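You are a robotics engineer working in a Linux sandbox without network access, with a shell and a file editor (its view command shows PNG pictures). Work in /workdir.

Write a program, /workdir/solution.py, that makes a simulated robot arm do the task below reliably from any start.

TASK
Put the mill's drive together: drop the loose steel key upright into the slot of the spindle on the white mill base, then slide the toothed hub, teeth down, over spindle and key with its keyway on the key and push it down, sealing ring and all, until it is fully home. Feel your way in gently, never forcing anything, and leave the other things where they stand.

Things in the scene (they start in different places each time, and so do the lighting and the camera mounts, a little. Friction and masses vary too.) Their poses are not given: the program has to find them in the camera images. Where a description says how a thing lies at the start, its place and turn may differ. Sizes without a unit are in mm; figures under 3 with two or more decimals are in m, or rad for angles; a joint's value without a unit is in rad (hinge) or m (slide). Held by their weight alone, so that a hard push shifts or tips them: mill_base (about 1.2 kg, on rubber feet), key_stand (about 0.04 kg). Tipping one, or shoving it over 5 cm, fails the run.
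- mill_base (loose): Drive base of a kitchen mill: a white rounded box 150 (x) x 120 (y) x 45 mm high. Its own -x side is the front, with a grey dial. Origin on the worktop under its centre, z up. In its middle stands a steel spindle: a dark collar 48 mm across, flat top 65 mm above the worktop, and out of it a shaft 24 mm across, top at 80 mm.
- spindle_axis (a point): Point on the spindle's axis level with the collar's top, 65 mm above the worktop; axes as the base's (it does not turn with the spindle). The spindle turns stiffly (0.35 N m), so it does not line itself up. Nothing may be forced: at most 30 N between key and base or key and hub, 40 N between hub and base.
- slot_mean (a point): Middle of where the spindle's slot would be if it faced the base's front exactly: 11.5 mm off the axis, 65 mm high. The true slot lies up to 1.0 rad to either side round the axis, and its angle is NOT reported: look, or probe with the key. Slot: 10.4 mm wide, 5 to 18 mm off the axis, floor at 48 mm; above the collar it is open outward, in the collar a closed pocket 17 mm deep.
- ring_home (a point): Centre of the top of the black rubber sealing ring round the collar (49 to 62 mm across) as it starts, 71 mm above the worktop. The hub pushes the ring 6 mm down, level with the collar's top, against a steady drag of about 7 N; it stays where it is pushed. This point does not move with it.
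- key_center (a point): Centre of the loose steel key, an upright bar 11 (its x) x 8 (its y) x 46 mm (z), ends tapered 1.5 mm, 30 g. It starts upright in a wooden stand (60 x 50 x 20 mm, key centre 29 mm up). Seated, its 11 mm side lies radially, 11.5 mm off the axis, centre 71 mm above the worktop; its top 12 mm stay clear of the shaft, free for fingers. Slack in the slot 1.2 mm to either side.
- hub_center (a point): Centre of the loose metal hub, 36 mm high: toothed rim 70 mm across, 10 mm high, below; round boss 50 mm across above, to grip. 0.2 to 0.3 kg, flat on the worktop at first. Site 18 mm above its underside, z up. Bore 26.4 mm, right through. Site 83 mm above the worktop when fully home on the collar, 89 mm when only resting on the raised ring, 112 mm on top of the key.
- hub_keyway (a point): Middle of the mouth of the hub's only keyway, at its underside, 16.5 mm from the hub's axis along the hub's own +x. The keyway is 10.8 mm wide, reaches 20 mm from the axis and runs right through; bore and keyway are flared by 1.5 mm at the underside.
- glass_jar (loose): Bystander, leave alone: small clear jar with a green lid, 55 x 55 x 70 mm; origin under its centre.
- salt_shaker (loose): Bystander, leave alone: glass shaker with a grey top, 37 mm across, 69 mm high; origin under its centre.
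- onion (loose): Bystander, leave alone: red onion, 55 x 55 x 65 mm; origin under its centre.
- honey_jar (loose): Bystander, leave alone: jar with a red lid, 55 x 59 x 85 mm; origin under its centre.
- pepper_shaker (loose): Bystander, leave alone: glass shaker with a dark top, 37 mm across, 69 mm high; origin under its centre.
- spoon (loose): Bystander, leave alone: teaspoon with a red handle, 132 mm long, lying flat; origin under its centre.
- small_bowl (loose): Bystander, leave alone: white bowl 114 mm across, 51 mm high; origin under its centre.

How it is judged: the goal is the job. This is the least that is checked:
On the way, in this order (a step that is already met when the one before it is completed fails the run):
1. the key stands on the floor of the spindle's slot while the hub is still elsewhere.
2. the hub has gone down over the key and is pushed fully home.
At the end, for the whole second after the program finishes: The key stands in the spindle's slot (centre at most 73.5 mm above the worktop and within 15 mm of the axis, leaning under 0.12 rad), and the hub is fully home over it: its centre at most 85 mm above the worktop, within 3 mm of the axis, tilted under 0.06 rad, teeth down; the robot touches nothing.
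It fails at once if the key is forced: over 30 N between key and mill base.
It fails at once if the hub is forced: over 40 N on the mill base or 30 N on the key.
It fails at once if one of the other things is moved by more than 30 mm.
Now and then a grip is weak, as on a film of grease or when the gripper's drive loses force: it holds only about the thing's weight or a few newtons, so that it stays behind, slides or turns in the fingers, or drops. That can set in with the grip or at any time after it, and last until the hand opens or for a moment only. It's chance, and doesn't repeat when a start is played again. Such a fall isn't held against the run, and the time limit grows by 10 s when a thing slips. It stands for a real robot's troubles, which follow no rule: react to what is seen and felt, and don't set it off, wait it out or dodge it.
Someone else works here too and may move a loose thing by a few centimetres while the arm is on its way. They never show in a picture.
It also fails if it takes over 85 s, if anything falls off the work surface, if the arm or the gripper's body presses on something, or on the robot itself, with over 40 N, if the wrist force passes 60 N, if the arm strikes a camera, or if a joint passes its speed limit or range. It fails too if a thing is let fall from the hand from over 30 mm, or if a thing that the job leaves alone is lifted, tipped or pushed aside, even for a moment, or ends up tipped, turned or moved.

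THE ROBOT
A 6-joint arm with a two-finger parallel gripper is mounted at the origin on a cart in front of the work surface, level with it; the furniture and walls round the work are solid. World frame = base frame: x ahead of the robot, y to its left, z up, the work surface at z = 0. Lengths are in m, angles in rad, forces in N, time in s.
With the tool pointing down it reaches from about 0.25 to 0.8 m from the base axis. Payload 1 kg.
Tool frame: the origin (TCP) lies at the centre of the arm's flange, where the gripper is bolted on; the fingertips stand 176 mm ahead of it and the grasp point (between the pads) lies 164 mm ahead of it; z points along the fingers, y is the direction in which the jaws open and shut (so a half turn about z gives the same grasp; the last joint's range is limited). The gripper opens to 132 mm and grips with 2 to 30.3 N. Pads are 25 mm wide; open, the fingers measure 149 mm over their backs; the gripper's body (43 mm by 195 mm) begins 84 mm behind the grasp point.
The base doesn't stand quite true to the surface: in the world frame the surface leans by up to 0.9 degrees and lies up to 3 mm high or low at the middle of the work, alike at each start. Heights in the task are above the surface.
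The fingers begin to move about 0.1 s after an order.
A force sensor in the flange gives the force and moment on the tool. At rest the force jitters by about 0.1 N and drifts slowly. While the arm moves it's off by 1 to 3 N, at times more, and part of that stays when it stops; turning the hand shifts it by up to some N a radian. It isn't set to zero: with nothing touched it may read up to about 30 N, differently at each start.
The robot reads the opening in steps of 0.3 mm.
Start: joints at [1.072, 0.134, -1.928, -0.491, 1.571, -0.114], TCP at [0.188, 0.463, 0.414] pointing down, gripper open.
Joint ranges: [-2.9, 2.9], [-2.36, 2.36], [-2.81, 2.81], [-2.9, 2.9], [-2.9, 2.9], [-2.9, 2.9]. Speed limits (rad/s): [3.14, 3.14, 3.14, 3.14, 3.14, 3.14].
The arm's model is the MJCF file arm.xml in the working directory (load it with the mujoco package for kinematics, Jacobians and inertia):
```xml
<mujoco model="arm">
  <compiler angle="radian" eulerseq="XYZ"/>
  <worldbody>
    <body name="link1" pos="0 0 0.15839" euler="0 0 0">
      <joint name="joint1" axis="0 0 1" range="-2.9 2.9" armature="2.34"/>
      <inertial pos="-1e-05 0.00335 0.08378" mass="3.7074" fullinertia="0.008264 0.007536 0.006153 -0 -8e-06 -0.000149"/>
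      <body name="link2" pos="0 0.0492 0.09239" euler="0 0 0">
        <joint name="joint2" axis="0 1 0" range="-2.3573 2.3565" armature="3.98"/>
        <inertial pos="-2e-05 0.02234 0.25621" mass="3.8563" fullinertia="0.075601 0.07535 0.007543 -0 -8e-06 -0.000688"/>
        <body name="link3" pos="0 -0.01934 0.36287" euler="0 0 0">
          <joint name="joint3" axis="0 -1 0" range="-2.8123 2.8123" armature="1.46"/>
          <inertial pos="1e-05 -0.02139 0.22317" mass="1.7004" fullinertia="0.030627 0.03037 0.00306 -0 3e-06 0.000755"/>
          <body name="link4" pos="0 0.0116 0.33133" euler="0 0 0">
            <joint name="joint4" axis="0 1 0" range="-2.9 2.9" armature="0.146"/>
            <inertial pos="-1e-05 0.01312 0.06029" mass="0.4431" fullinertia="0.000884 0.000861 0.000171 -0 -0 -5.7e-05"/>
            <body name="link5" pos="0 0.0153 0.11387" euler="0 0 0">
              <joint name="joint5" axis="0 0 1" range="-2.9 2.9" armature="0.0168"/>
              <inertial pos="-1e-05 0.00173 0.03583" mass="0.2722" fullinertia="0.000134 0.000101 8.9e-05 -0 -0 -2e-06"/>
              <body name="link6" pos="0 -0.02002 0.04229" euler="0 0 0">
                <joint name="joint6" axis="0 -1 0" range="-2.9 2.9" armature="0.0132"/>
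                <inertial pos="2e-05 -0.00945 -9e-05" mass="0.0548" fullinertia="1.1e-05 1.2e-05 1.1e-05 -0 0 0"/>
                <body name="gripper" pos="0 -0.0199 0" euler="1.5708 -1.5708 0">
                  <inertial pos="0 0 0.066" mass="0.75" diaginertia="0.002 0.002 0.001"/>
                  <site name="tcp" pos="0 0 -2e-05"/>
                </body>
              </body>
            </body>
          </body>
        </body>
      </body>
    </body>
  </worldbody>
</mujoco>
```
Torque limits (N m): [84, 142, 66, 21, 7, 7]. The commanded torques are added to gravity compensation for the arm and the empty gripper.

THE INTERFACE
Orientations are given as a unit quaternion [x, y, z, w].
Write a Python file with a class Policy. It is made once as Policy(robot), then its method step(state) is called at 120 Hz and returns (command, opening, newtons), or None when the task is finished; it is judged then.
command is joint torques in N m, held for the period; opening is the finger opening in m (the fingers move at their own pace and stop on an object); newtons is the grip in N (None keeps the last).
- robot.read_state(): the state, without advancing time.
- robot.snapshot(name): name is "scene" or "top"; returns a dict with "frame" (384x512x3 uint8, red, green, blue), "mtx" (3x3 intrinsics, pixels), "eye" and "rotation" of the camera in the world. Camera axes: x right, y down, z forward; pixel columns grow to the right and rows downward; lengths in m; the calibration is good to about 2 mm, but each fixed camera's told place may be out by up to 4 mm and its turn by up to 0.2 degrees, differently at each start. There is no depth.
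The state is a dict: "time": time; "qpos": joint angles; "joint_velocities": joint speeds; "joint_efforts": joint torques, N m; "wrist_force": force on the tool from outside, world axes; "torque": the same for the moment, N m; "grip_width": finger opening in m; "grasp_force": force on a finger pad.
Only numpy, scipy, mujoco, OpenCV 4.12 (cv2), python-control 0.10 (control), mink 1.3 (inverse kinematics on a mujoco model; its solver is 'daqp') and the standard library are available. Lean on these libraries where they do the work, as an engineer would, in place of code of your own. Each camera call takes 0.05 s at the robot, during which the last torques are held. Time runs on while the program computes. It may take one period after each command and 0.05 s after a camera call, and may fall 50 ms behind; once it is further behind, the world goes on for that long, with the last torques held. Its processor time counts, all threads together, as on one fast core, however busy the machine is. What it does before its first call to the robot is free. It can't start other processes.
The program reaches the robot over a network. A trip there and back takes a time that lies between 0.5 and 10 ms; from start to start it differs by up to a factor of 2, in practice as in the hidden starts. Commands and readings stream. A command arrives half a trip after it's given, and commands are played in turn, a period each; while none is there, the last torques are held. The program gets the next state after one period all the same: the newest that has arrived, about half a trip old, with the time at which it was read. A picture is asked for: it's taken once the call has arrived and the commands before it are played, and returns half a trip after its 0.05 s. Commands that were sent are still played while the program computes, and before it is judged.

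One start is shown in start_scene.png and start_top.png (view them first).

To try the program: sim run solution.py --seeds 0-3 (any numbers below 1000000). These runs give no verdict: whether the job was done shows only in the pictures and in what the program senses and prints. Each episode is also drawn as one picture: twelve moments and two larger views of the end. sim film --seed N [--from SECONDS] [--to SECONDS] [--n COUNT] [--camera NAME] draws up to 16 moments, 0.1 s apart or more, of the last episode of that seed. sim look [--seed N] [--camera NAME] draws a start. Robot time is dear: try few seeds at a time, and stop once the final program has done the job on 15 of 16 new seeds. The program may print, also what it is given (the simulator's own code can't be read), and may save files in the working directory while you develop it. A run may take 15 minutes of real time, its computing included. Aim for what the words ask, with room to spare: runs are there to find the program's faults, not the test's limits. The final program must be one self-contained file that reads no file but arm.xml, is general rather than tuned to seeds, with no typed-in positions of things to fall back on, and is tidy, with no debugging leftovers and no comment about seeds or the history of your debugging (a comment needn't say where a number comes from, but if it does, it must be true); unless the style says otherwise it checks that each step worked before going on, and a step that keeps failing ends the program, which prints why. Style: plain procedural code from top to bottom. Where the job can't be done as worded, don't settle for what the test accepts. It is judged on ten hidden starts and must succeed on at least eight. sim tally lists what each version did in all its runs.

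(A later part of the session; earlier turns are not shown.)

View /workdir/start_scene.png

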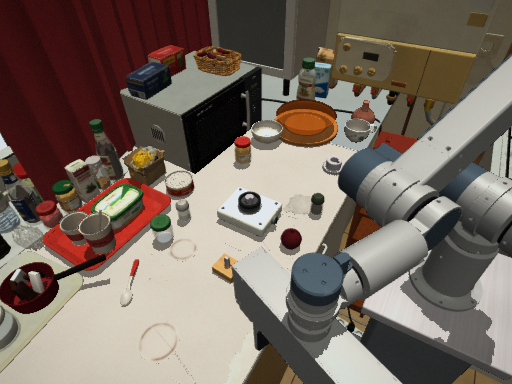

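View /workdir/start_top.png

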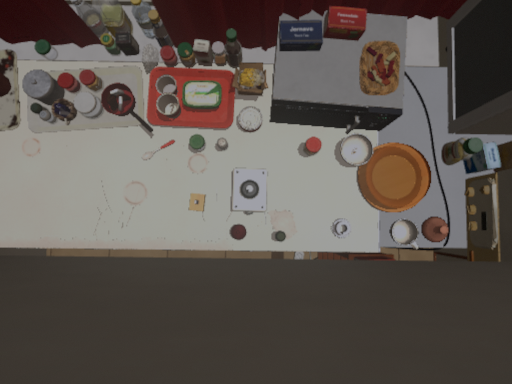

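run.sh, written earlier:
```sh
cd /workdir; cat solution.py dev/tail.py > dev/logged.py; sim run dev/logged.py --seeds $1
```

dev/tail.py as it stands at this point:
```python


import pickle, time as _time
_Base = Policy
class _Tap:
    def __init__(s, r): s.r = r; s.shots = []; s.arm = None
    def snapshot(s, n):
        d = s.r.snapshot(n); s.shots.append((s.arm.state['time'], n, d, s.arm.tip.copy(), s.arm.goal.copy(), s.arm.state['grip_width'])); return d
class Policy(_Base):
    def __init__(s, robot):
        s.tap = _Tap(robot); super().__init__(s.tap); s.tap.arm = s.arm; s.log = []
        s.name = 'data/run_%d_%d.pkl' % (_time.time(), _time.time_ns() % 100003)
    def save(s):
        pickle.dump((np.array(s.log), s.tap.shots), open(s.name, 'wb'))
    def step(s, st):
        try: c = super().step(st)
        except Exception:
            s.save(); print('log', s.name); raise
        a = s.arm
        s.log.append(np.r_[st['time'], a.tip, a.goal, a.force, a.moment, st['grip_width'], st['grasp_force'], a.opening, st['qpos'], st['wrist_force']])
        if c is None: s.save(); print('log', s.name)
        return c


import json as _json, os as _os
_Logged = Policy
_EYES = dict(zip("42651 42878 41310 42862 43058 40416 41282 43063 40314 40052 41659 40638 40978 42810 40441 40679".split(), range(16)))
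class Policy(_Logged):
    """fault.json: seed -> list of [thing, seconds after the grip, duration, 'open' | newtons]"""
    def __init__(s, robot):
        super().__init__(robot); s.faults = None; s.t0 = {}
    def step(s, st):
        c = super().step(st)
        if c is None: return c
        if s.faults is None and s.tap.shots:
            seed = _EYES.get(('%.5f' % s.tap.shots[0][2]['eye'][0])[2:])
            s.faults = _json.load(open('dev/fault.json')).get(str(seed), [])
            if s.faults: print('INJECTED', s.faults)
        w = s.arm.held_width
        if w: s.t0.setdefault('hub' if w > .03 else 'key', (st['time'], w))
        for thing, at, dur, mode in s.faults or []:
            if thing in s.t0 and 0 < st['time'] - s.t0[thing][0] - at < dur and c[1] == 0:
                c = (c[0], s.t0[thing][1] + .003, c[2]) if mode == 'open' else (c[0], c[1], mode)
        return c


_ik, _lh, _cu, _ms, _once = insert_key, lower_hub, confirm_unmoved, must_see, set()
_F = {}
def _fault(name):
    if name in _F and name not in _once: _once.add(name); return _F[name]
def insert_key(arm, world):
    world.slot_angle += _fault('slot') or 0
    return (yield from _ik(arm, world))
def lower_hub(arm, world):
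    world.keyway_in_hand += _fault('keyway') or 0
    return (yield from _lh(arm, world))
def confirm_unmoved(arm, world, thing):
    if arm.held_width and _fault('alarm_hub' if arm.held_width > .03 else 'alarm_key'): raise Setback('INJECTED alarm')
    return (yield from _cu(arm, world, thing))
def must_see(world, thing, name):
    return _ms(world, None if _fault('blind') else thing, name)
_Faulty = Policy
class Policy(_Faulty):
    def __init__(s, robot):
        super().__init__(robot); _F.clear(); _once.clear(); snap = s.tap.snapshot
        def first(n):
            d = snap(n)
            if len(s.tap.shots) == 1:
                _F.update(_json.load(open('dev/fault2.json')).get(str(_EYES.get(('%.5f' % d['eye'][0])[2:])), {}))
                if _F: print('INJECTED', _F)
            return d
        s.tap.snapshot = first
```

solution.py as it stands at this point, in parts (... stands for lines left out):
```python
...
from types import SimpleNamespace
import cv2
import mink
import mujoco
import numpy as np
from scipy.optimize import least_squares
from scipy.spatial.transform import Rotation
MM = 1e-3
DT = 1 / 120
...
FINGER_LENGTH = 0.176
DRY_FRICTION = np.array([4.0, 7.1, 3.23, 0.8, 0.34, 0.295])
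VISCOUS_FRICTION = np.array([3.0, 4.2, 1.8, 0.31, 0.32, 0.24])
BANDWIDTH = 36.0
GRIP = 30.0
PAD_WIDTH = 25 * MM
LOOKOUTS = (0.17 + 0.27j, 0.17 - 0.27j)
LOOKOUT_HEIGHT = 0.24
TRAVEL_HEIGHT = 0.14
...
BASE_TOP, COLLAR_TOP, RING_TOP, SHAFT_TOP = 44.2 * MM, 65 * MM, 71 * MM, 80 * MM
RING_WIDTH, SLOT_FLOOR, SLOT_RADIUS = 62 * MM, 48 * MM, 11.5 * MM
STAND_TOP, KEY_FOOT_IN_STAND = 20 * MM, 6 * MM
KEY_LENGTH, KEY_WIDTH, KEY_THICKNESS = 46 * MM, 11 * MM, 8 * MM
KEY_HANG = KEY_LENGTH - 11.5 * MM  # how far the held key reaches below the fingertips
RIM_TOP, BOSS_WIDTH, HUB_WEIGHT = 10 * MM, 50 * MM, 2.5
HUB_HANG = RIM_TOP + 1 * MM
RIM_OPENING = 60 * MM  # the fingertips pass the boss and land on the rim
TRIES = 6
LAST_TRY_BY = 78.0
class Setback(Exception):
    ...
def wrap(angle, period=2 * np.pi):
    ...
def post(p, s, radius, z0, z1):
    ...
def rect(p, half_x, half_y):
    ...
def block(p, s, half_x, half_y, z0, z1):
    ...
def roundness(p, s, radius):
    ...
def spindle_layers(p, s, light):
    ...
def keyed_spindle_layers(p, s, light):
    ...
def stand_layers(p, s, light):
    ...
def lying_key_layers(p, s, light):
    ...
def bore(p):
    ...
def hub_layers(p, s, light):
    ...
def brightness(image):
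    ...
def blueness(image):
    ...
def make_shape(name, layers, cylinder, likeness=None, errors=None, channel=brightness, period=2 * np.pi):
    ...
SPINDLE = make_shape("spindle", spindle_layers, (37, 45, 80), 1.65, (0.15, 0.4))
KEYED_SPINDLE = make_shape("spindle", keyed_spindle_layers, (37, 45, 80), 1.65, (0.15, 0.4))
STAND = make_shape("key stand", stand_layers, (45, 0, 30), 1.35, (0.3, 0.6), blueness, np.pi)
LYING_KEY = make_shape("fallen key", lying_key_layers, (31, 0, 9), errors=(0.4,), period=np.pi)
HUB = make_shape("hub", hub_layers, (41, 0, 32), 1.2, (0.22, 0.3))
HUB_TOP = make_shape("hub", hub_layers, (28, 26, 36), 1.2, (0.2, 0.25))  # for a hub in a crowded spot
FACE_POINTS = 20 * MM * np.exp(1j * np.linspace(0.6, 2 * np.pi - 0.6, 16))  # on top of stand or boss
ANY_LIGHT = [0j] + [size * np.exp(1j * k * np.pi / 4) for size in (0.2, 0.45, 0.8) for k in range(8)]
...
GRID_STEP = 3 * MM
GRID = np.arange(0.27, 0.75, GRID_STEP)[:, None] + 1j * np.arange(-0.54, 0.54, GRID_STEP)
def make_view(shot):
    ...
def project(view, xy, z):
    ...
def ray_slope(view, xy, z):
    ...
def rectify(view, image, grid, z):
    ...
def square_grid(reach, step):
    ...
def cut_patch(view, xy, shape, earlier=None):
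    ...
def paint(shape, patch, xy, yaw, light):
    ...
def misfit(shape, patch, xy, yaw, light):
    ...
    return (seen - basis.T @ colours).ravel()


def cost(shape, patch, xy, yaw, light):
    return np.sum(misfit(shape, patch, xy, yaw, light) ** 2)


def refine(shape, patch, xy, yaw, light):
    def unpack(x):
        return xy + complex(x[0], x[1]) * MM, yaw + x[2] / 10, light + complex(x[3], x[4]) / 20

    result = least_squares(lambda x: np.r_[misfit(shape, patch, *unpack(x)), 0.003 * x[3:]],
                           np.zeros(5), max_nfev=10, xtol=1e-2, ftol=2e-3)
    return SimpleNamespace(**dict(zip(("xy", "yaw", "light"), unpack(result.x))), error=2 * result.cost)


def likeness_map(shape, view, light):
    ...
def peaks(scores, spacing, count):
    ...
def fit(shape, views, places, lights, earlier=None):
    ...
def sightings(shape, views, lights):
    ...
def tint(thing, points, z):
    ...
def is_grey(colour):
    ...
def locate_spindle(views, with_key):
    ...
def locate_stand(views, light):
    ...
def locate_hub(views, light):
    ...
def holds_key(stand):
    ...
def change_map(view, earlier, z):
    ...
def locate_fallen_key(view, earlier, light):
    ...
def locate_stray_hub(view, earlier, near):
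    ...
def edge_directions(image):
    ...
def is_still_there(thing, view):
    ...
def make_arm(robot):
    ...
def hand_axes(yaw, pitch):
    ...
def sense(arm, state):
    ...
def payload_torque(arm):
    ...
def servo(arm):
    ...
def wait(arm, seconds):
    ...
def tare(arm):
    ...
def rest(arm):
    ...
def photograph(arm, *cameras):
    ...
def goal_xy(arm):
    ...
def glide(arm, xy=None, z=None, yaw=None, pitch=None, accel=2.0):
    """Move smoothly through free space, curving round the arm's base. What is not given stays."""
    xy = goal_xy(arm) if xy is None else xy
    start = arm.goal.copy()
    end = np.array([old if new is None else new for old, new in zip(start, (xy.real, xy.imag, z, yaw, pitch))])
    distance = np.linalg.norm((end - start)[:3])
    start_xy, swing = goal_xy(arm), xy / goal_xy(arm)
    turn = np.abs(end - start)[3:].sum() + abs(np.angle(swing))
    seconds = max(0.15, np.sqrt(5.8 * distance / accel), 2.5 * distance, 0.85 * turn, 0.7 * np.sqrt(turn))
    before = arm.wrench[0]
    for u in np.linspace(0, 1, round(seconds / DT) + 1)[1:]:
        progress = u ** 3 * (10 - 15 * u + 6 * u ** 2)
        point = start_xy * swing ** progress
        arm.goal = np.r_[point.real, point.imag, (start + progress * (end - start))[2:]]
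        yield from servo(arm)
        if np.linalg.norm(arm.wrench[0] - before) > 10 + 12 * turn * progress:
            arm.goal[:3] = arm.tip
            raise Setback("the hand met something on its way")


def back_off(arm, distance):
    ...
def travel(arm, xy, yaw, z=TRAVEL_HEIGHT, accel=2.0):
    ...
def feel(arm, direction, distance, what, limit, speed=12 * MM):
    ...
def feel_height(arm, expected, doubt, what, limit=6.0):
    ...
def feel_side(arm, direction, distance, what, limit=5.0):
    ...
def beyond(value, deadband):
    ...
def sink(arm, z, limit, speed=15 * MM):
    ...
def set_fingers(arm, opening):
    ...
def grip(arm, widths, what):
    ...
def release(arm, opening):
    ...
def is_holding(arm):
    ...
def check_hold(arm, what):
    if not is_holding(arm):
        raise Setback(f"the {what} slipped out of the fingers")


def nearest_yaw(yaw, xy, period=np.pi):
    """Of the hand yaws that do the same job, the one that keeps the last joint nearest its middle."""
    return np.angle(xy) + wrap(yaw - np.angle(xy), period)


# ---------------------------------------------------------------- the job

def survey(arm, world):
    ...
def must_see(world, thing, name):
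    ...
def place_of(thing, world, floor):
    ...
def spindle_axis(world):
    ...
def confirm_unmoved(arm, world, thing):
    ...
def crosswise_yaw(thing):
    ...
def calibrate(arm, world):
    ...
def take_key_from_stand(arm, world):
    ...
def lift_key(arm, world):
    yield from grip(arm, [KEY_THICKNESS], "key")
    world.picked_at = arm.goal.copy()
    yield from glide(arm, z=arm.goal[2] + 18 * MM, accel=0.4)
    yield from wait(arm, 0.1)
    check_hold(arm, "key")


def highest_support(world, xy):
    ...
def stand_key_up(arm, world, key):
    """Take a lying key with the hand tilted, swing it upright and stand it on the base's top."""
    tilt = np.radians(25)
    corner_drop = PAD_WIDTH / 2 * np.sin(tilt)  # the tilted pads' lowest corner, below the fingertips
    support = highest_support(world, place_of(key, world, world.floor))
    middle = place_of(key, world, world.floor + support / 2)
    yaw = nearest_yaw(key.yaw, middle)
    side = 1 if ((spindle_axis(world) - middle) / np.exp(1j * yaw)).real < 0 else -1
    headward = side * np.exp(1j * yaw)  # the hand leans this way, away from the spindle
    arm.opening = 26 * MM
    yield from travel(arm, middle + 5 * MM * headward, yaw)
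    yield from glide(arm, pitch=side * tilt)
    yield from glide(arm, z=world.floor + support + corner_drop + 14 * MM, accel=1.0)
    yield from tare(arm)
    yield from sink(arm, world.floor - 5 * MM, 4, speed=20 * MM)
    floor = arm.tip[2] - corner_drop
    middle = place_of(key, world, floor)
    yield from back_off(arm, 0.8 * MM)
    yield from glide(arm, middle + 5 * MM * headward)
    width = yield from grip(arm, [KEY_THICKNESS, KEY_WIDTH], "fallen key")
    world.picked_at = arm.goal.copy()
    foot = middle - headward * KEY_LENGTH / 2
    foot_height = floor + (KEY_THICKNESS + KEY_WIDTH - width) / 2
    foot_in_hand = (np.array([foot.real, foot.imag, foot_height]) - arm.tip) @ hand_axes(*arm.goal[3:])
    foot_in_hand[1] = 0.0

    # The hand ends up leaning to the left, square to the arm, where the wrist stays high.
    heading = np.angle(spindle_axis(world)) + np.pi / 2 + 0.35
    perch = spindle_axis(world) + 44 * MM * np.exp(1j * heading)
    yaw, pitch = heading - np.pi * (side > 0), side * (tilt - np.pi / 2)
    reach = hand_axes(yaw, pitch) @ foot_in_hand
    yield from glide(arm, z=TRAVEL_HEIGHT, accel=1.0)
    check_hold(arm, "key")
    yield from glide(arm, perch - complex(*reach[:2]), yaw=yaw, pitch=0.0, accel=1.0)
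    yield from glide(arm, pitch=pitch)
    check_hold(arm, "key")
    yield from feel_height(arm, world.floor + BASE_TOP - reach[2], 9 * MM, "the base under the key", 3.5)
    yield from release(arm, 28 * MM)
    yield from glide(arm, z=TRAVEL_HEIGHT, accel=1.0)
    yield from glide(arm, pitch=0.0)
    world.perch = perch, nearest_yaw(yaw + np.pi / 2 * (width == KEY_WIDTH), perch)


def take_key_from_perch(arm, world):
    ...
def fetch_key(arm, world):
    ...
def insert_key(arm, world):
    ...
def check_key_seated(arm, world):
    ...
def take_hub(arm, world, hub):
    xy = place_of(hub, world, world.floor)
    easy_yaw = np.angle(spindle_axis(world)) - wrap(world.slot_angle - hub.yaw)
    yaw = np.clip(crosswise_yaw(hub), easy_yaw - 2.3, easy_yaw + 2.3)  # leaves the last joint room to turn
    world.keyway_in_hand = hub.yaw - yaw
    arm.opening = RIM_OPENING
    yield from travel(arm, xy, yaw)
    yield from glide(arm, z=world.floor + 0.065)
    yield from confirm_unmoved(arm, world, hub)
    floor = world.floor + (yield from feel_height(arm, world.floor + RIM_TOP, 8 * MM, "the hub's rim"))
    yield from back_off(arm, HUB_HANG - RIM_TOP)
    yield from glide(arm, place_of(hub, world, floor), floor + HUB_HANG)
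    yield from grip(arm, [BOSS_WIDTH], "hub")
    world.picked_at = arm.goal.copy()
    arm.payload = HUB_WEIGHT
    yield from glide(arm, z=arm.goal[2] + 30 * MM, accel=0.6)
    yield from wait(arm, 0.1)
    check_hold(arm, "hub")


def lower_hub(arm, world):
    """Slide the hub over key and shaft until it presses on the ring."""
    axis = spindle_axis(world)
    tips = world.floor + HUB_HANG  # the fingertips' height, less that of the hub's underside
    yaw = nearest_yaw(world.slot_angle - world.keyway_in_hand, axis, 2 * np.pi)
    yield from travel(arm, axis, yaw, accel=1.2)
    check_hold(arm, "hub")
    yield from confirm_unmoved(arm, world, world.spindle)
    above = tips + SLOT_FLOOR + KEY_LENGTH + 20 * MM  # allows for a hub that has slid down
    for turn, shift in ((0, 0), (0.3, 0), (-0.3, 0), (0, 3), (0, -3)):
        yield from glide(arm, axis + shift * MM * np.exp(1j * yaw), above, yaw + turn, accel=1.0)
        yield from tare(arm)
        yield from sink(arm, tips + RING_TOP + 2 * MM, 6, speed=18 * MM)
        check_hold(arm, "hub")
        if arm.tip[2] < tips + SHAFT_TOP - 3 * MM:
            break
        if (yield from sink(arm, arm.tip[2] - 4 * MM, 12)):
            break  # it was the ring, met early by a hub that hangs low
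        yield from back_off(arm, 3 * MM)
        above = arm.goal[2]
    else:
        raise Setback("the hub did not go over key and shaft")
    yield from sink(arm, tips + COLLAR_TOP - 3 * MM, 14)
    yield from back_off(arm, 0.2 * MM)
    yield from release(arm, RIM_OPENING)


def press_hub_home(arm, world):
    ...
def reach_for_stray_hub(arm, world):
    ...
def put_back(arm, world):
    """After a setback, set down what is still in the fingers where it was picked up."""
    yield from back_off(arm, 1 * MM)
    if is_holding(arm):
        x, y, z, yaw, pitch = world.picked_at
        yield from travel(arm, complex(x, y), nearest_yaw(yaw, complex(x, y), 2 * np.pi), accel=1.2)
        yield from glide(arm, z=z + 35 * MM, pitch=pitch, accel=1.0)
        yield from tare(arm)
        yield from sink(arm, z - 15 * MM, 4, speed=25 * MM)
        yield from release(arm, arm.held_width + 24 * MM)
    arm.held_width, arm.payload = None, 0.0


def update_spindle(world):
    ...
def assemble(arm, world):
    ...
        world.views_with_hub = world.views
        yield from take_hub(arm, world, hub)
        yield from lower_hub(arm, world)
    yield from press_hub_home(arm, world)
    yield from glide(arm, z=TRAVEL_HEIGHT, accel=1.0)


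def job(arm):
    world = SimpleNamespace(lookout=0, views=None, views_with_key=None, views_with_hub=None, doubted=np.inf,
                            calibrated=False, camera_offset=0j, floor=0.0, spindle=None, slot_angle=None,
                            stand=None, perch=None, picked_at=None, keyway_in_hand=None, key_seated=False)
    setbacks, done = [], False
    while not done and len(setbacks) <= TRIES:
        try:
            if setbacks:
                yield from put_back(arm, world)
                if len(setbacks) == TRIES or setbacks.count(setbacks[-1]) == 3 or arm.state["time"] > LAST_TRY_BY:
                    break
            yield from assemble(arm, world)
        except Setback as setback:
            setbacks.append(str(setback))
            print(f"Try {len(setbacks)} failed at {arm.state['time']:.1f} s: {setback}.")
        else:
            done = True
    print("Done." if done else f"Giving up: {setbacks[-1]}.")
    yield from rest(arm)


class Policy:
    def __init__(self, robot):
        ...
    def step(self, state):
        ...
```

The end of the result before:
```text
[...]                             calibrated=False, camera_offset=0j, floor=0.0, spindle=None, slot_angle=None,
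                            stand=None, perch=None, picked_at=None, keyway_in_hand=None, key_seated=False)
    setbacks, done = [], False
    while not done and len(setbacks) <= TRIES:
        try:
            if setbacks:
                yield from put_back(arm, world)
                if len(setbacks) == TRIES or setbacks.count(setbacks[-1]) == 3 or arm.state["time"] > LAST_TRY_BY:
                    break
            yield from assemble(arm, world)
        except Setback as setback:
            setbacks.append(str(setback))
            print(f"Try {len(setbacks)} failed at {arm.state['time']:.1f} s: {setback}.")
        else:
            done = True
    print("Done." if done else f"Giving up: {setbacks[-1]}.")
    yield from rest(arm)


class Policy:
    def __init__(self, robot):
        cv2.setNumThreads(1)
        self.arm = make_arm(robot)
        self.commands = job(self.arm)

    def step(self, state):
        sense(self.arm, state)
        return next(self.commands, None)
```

```bash
cd /workdir; python - <<'E'
s=open('solution.py').read()
def sub(a,b):
    global s
    assert s.count(a)==1,(s.count(a),a); s=s.replace(a,b)
sub('''        raise Setback(f"the {what} slipped out of the fingers")
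''','''        raise Setback(f"the {what} slipped out of the fingers")


def lift(arm, height, what):
    """Raise a thing a little, and check that the grip is fit to carry it."""
    yield from glide(arm, z=arm.goal[2] + height, accel=0.5)
    yield from wait(arm, 0.1)
    check_hold(arm, what)
    if arm.state["grasp_force"] < 0.9 * GRIP:
        raise Setback(f"the grip on the {what} is weak")
''')
sub('''    yield from glide(arm, z=arm.goal[2] + 18 * MM, accel=0.4)
    yield from wait(arm, 0.1)
    check_hold(arm, "key")
''','''    yield from lift(arm, 13 * MM, "key")
''')
sub('''    yield from glide(arm, z=arm.goal[2] + 30 * MM, accel=0.6)
    yield from wait(arm, 0.1)
    check_hold(arm, "hub")
''','''    yield from lift(arm, 28 * MM, "hub")
''')
sub('''    yield from glide(arm, z=TRAVEL_HEIGHT, accel=1.0)
    check_hold(arm, "key")
''','''    yield from lift(arm, 13 * MM, "key")
    yield from glide(arm, z=TRAVEL_HEIGHT, accel=1.0)
''')
sub('''        yield from travel(arm, complex(x, y), nearest_yaw(yaw, complex(x, y), 2 * np.pi), accel=1.2)
        yield from glide(arm, z=z + 35 * MM, pitch=pitch, accel=1.0)
''','''        if abs(goal_xy(arm) - complex(x, y)) > 5 * MM:
            yield from travel(arm, complex(x, y), yaw, accel=1.2)
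        yield from glide(arm, z=min(arm.goal[2], z + 35 * MM), pitch=pitch, accel=1.0)
''')
sub('arm.held_width + 24 * MM','arm.held_width + 14 * MM')
s=s.replace('lift_key(','grip_upright_key(')
sub('''def job(arm):
''','''def job(arm):
    """Try until the job is done, the same step has failed three times, or tries or time run out."""
''')
sub('''    return SimpleNamespace(**dict(zip(("xy", "yaw", "light"), unpack(result.x))), error=2 * result.cost)
''','''    best_xy, best_yaw, best_light = unpack(result.x)
    return SimpleNamespace(xy=best_xy, yaw=best_yaw, light=best_light, error=2 * result.cost)
''')
sub('''def refine(shape, patch, xy, yaw, light):
''','''def refine(shape, patch, xy, yaw, light):
    """Improve a guess at place, yaw and light by least squares."""
''')
sub('''        if np.linalg.norm(arm.wrench[0] - before) > 10 + 12 * turn * progress:
''','''        # Turning the hand shifts the force reading, so the alarm level grows with the turn.
        if np.linalg.norm(arm.wrench[0] - before) > 10 + 12 * turn * progress:
''')
sub('''    """Slide the hub over key and shaft until it presses on the ring."""''','''    """Slide the hub over key and shaft, push the ring down with it and let go."""''')
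open('solution.py','w').write(s)
t=open('dev/tail.py').read()
t=t.replace("c = (c[0], s.t0[thing][1] + .003, c[2]) if mode == 'open' else (c[0], c[1], mode)","c = (c[0], s.t0[thing][1] + (.003 if mode == 'open' else .0003), c[2]) if isinstance(mode, str) else (c[0], c[1], mode)")
open('dev/tail.py','w').write(t)
E
sed -n 340,640p solution.py
echo '{"12":[["key",0.2,0.8,3],["hub",2.3,0.04,"slack"]],"14":[["key",2.1,0.025,"slack"],["hub",0.2,1.0,8]]}' > dev/fault.json; echo '{}' > dev/fault2.json
bash dev/run.sh 12,14
```

```text
            colour = tint(hub, FACE_POINTS, HUB_TOP.high)
            if is_grey(colour) and colour.mean() > 0.8:
                return hub
    return None


def holds_key(stand):
    """Whether the scene camera sees steel, not wood, just above the stand's hole."""
    view, xy = stand.views[1], stand.places[1]
    blue = blueness(view.image)
    above_hole = rectify(view, blue, np.full((1, 6), xy), np.linspace(24, 30, 6) * MM).mean()
    wood = np.median(rectify(view, blue, xy + FACE_POINTS[None], STAND_TOP))
    return above_hole > wood + 0.12


def change_map(view, earlier, z):
    """How much the view differs from an earlier one, over the grid at height z."""
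    change = view.image - earlier.image
    return rectify(view, np.abs(change - cv2.blur(change, (61, 61))).mean(axis=2), GRID, z)


def locate_fallen_key(view, earlier, light):
    """Look for a lying key where the top view has changed. Returns None if there is none."""
    change = cv2.GaussianBlur(change_map(view, earlier, LYING_KEY.high), (0, 0), 3)
    for xy, strength in peaks(change, LYING_KEY.radius, 5):
        if strength > 8 * np.median(change):
            key = fit(LYING_KEY, [view], [xy], [light], earlier)
            key = fit(LYING_KEY, [view], key.places, [light], earlier)
            colour = tint(key, np.linspace(-18, 18, 13) * MM, LYING_KEY.high)
            if is_grey(colour) and key.errors < LYING_KEY.errors:
                return key
    return None


def locate_stray_hub(view, earlier, near):
    """The middle of a hub-sized change in the top view on or beside the base, or None."""
    changed = (change_map(view, earlier, RING_TOP) > 6).astype(np.float32)
    share = cv2.GaussianBlur(changed, (0, 0), 20 * MM / GRID_STEP) * (np.abs(GRID - near) < 0.13)
    return GRID.flat[share.argmax()] if share.max() > 0.45 else None


def edge_directions(image):
    """The edges of an image, regardless of their sign and nearly so of their strength."""
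    image = cv2.GaussianBlur(np.log(image), (0, 0), 0.7)
    dx, dy = np.gradient(image)
    return np.dstack([dx * dx - dy * dy, 2 * dx * dy]) / (dx * dx + dy * dy + 0.012 ** 2)[..., None]


def is_still_there(thing, view):
    """Whether the scene camera still shows a thing where it was located."""
    step, search = 2 * MM, 30
    shape = thing.shape
    grid = thing.places[1] + square_grid(round(shape.radius / step) + search, step)
    then, now = (edge_directions(rectify(view, shape.channel(image + 10), grid, (shape.low + shape.high) / 2))
                 for image in (thing.views[1].image, view.image))
    match = cv2.matchTemplate(now, then[search:-search, search:-search], cv2.TM_CCOEFF_NORMED)
    return abs(square_grid(search, step).flat[match.argmax()]) < 3 * MM


# ---------------------------------------------------------------- moving
# The arm's goal is the fingertips' x, y and z, the hand's yaw, and its pitch about the jaw axis.

def make_arm(robot):
    model = mujoco.MjModel.from_xml_path("arm.xml")
    model.opt.gravity[:] = 0
    return SimpleNamespace(robot=robot, model=model, data=mujoco.MjData(model), ik=mink.Configuration(model),
                           task=mink.FrameTask("tcp", "site", position_cost=1.0, orientation_cost=0.3),
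                           limits=[mink.ConfigurationLimit(model)], goal=None, speed=np.zeros(6),
                           opening=0.09, payload=0.0, held_width=None, wrench=None, zero=None)


def hand_axes(yaw, pitch):
    return Rotation.from_euler("xyz", [np.pi, pitch, yaw]).as_matrix()


def sense(arm, state):
    """Take in a state: fingertip pose, and the filtered wrench relative to the last tare."""
    arm.state = state
    arm.data.qpos[:], arm.data.qvel[:] = state["qpos"], state["joint_velocities"]
    mujoco.mj_forward(arm.model, arm.data)
    axes = arm.data.site("tcp").xmat.reshape(3, 3)
    arm.tip = arm.data.site("tcp").xpos + FINGER_LENGTH * axes[:, 2]
    in_hand = np.array([state["wrist_force"], state["torque"]]) @ axes
    if arm.goal is None:
        arm.goal = np.r_[arm.tip, np.arctan2(axes[1, 0], axes[0, 0]), 0]
        arm.ik.update(state["qpos"])
        arm.wrench, arm.zero = in_hand, in_hand
    arm.wrench = arm.wrench + 0.4 * (in_hand - arm.wrench)
    arm.force, arm.moment = (arm.wrench - arm.zero) @ axes.T
    # A real side force shows in the moment too; drift and off-centre pushes show in only one.
    by_moment = np.array([-arm.moment[1], arm.moment[0]]) / 0.2
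    arm.force[:2] = np.median([arm.force[:2], by_moment, np.zeros(2)], axis=0)


def payload_torque(arm):
    jacobian = np.zeros((3, 6))
    mujoco.mj_jac(arm.model, arm.data, jacobian, None, arm.tip, arm.model.body("gripper").id)
    return arm.payload * jacobian[2]


def servo(arm):
    """One period of computed-torque control towards the goal, with friction compensation."""
    axes = hand_axes(*arm.goal[3:])
    flange = arm.goal[:3] - FINGER_LENGTH * axes[:, 2]
    arm.task.set_target(mink.SE3.from_rotation_and_translation(mink.SO3.from_matrix(axes), flange))
    speed = mink.solve_ik(arm.ik, [arm.task], DT, "daqp", damping=1e-9, limits=arm.limits)
    arm.ik.integrate_inplace(speed, DT)
    change, arm.speed = np.clip(speed - arm.speed, -15 * DT, 15 * DT), speed
    error = arm.ik.q - 1.5 * DT * speed - arm.data.qpos
    wanted = change / DT + BANDWIDTH ** 2 * error + 1.3 * BANDWIDTH * (speed - change - arm.data.qvel)
    torque = np.zeros(6)
    mujoco.mj_mulM(arm.model, arm.data, torque, wanted)
    torque += arm.data.qfrc_bias + payload_torque(arm) + VISCOUS_FRICTION * speed
    torque += 0.97 * DRY_FRICTION * np.clip((speed + 10 * error) / 0.004, -1, 1)
    yield torque, arm.opening, GRIP


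def wait(arm, seconds):
    for _ in range(round(seconds / DT)):
        yield from servo(arm)


def tare(arm):
    yield from wait(arm, 0.06)
    readings = []
    for _ in range(10):
        yield from servo(arm)
        readings.append(arm.wrench)
    arm.zero = np.mean(readings, axis=0)
    yield from servo(arm)


def rest(arm):
    """Settle and leave the arm to its joint friction, so that it stays put while no commands come."""
    yield from wait(arm, 0.08)
    yield payload_torque(arm), arm.opening, GRIP


def photograph(arm, *cameras):
    yield from rest(arm)
    return [make_view(arm.robot.snapshot(camera)) for camera in cameras]


def goal_xy(arm):
    return complex(*arm.goal[:2])


def glide(arm, xy=None, z=None, yaw=None, pitch=None, accel=2.0):
    """Move smoothly through free space, curving round the arm's base. What is not given stays."""
    xy = goal_xy(arm) if xy is None else xy
    start = arm.goal.copy()
    end = np.array([old if new is None else new for old, new in zip(start, (xy.real, xy.imag, z, yaw, pitch))])
    distance = np.linalg.norm((end - start)[:3])
    start_xy, swing = goal_xy(arm), xy / goal_xy(arm)
    turn = np.abs(end - start)[3:].sum() + abs(np.angle(swing))
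    seconds = max(0.15, np.sqrt(5.8 * distance / accel), 2.5 * distance, 0.85 * turn, 0.7 * np.sqrt(turn))
    before = arm.wrench[0]
    for u in np.linspace(0, 1, round(seconds / DT) + 1)[1:]:
        progress = u ** 3 * (10 - 15 * u + 6 * u ** 2)
        point = start_xy * swing ** progress
        arm.goal = np.r_[point.real, point.imag, (start + progress * (end - start))[2:]]
        yield from servo(arm)
        # Turning the hand shifts the force reading, so the alarm level grows with the turn.
        if np.linalg.norm(arm.wrench[0] - before) > 10 + 12 * turn * progress:
            arm.goal[:3] = arm.tip
            raise Setback("the hand met something on its way")


def back_off(arm, distance):
    """Take the load off a contact below the hand by rising from where the fingertips are."""
    for z in np.linspace(arm.goal[2], arm.tip[2] + distance, 20):
        arm.goal[2] = z
        yield from servo(arm)


def travel(arm, xy, yaw, z=TRAVEL_HEIGHT, accel=2.0):
    """Rise clear of everything on the worktop, then cross to a point above xy."""
    if arm.goal[2] < TRAVEL_HEIGHT - 1 * MM:
        yield from glide(arm, z=TRAVEL_HEIGHT, accel=accel)
    yield from glide(arm, xy, z, yaw, 0.0, accel)


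def feel(arm, direction, distance, what, limit, speed=12 * MM):
    """Creep along until the wrist or a bare pad feels something. Returns the fingertips' place."""
    yield from tare(arm)
    for i in range(round(distance / speed / DT) + 5):
        arm.goal[:3] += np.multiply(direction, speed * DT * min(1, (i + 1) / 10))
        yield from servo(arm)
        pad_touches = arm.held_width is None and arm.state["grasp_force"] > 1.0
        if pad_touches or -arm.force @ direction > limit:
            arm.goal[:3] += np.multiply(direction, (arm.tip - arm.goal[:3]) @ direction)
            return arm.tip
    raise Setback(f"could not feel {what}")


def feel_height(arm, expected, doubt, what, limit=6.0):
    """Touch down on a level surface. Returns how far it lies above the expected height."""
    yield from glide(arm, z=expected + doubt, accel=1.0)
    touched = yield from feel(arm, (0, 0, -1), 2 * doubt, what, limit)
    return touched[2] - expected


def feel_side(arm, direction, distance, what, limit=5.0):
    """Touch an upright surface along a level unit direction. Returns the place along it."""
    touched = yield from feel(arm, (direction.real, direction.imag, 0), distance, what, limit)
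    return (complex(*touched[:2]) / direction).real


def beyond(value, deadband):
    return value - np.clip(value, -deadband, deadband)


def sink(arm, z, limit, speed=15 * MM):
    """Go down to z with at most `limit` newtons, giving way to side forces and to twist.

    Returns True on arrival and False when held up.
    """
    heights = []
    while arm.tip[2] > z:
        arm.goal[:2] += 3 * MM * DT * np.clip(beyond(arm.force[:2], 0.5), -4, 4)
        arm.goal[3] += 2.0 * DT * np.clip(beyond(arm.moment[2], 0.03), -0.15, 0.15)
        arm.goal[2] -= speed * DT * np.clip(1 - arm.force[2] / limit, -0.3, min(1, (len(heights) + 1) / 10))
        yield from servo(arm)
        heights.append(arm.tip[2])
        if len(heights) > 45 and heights[-45] - heights[-1] < 0.12 * MM:
            return False
    return True


def set_fingers(arm, opening):
    """Order an opening and wait until the fingers have stopped. Returns the width."""
    arm.opening = opening
    widths = []
    while len(widths) < 35 or max(widths[-10:]) - min(widths[-10:]) > 0.4 * MM:
        yield from servo(arm)
        widths.append(arm.state["grip_width"])
    return widths[-1]


def grip(arm, widths, what):
    """Close on a thing that measures one of the given widths, and return that width."""
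    found = yield from set_fingers(arm, 0.0)
    width = min(widths, key=lambda width: abs(width - found))
    if abs(found - width) > 1.5 * MM or arm.state["grasp_force"] < GRIP / 2:
        force = arm.state["grasp_force"]
        yield from release(arm, width + 14 * MM)
        raise Setback(f"bad grip on the {what}: {found / MM:.1f} mm wide, {force:.0f} N")
    arm.held_width = width
    return width


def release(arm, opening):
    arm.held_width, arm.payload = None, 0.0
    yield from set_fingers(arm, opening)


def is_holding(arm):
    return arm.held_width is not None and arm.state["grip_width"] > arm.held_width - 3 * MM


def check_hold(arm, what):
    if not is_holding(arm):
        raise Setback(f"the {what} slipped out of the fingers")


def lift(arm, height, what):
    """Raise a thing a little, and check that the grip is fit to carry it."""
    yield from glide(arm, z=arm.goal[2] + height, accel=0.5)
    yield from wait(arm, 0.1)
    check_hold(arm, what)
    if arm.state["grasp_force"] < 0.9 * GRIP:
        raise Setback(f"the grip on the {what} is weak")


def nearest_yaw(yaw, xy, period=np.pi):
    """Of the hand yaws that do the same job, the one that keeps the last joint nearest its middle."""
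    return np.angle(xy) + wrap(yaw - np.angle(xy), period)


# ---------------------------------------------------------------- the job

def survey(arm, world):
    """Look at the worktop with the arm out of the way."""
    yield from travel(arm, LOOKOUTS[world.lookout], 0.0, LOOKOUT_HEIGHT)
    world.views = yield from photograph(arm, "top", "scene")


def must_see(world, thing, name):
    """Insist on a sighting; failing that, the next survey is made with the arm elsewhere."""
    if thing is None:
        world.lookout = 1 - world.lookout
        raise Setback(f"the {name} is not to be seen")
    return thing


def place_of(thing, world, floor):
    """A located thing's place in the robot's frame, given the worktop's height under it."""
    return thing.places[0] + thing.slope * floor + world.camera_offset


def spindle_axis(world):
seed 12: ran (63.12 s, 0.69 s of it while the program computed)
  peaks (forces smoothed over 0.04 s; joint_speed as a share of its limit): {'wrist_N': 15.32, 'joint_speed': 0.69}
  printed:
    INJECTED [['key', 0.2, 0.8, 3], ['hub', 2.3, 0.04, 'slack']]
    Try 1 failed at 13.9 s: the grip on the key is weak.
    Try 2 failed at 22.7 s: the grip on the key is weak.
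    The key is seated: its top is felt -0.4 mm from where it belongs.
    The hub is home: its rim is felt -0.1 mm from where it belongs.
    Done.
    log data/run_1799218065_15627.pkl
seed 14: ran (52.09 s, 0.37 s of it while the program computed)
  peaks (forces smoothed over 0.04 s; joint_speed as a share of its limit): {'wrist_N': 15.01, 'joint_speed': 0.69}
  printed:
    INJECTED [['key', 2.1, 0.025, 'slack'], ['hub', 0.2, 1.0, 8]]
    The key is seated: its top is felt -0.4 mm from where it belongs.
    Try 1 failed at 32.0 s: the grip on the hub is weak.
    The hub is home: its rim is felt -0.2 mm from where it belongs.
    Done.
    log data/run_1799218065_63365.pkl
seed 12 drawn, picture: /workdir/pics/film_51_12.png
seed 14 drawn, picture: /workdir/pics/film_51_14.png
2 run
```

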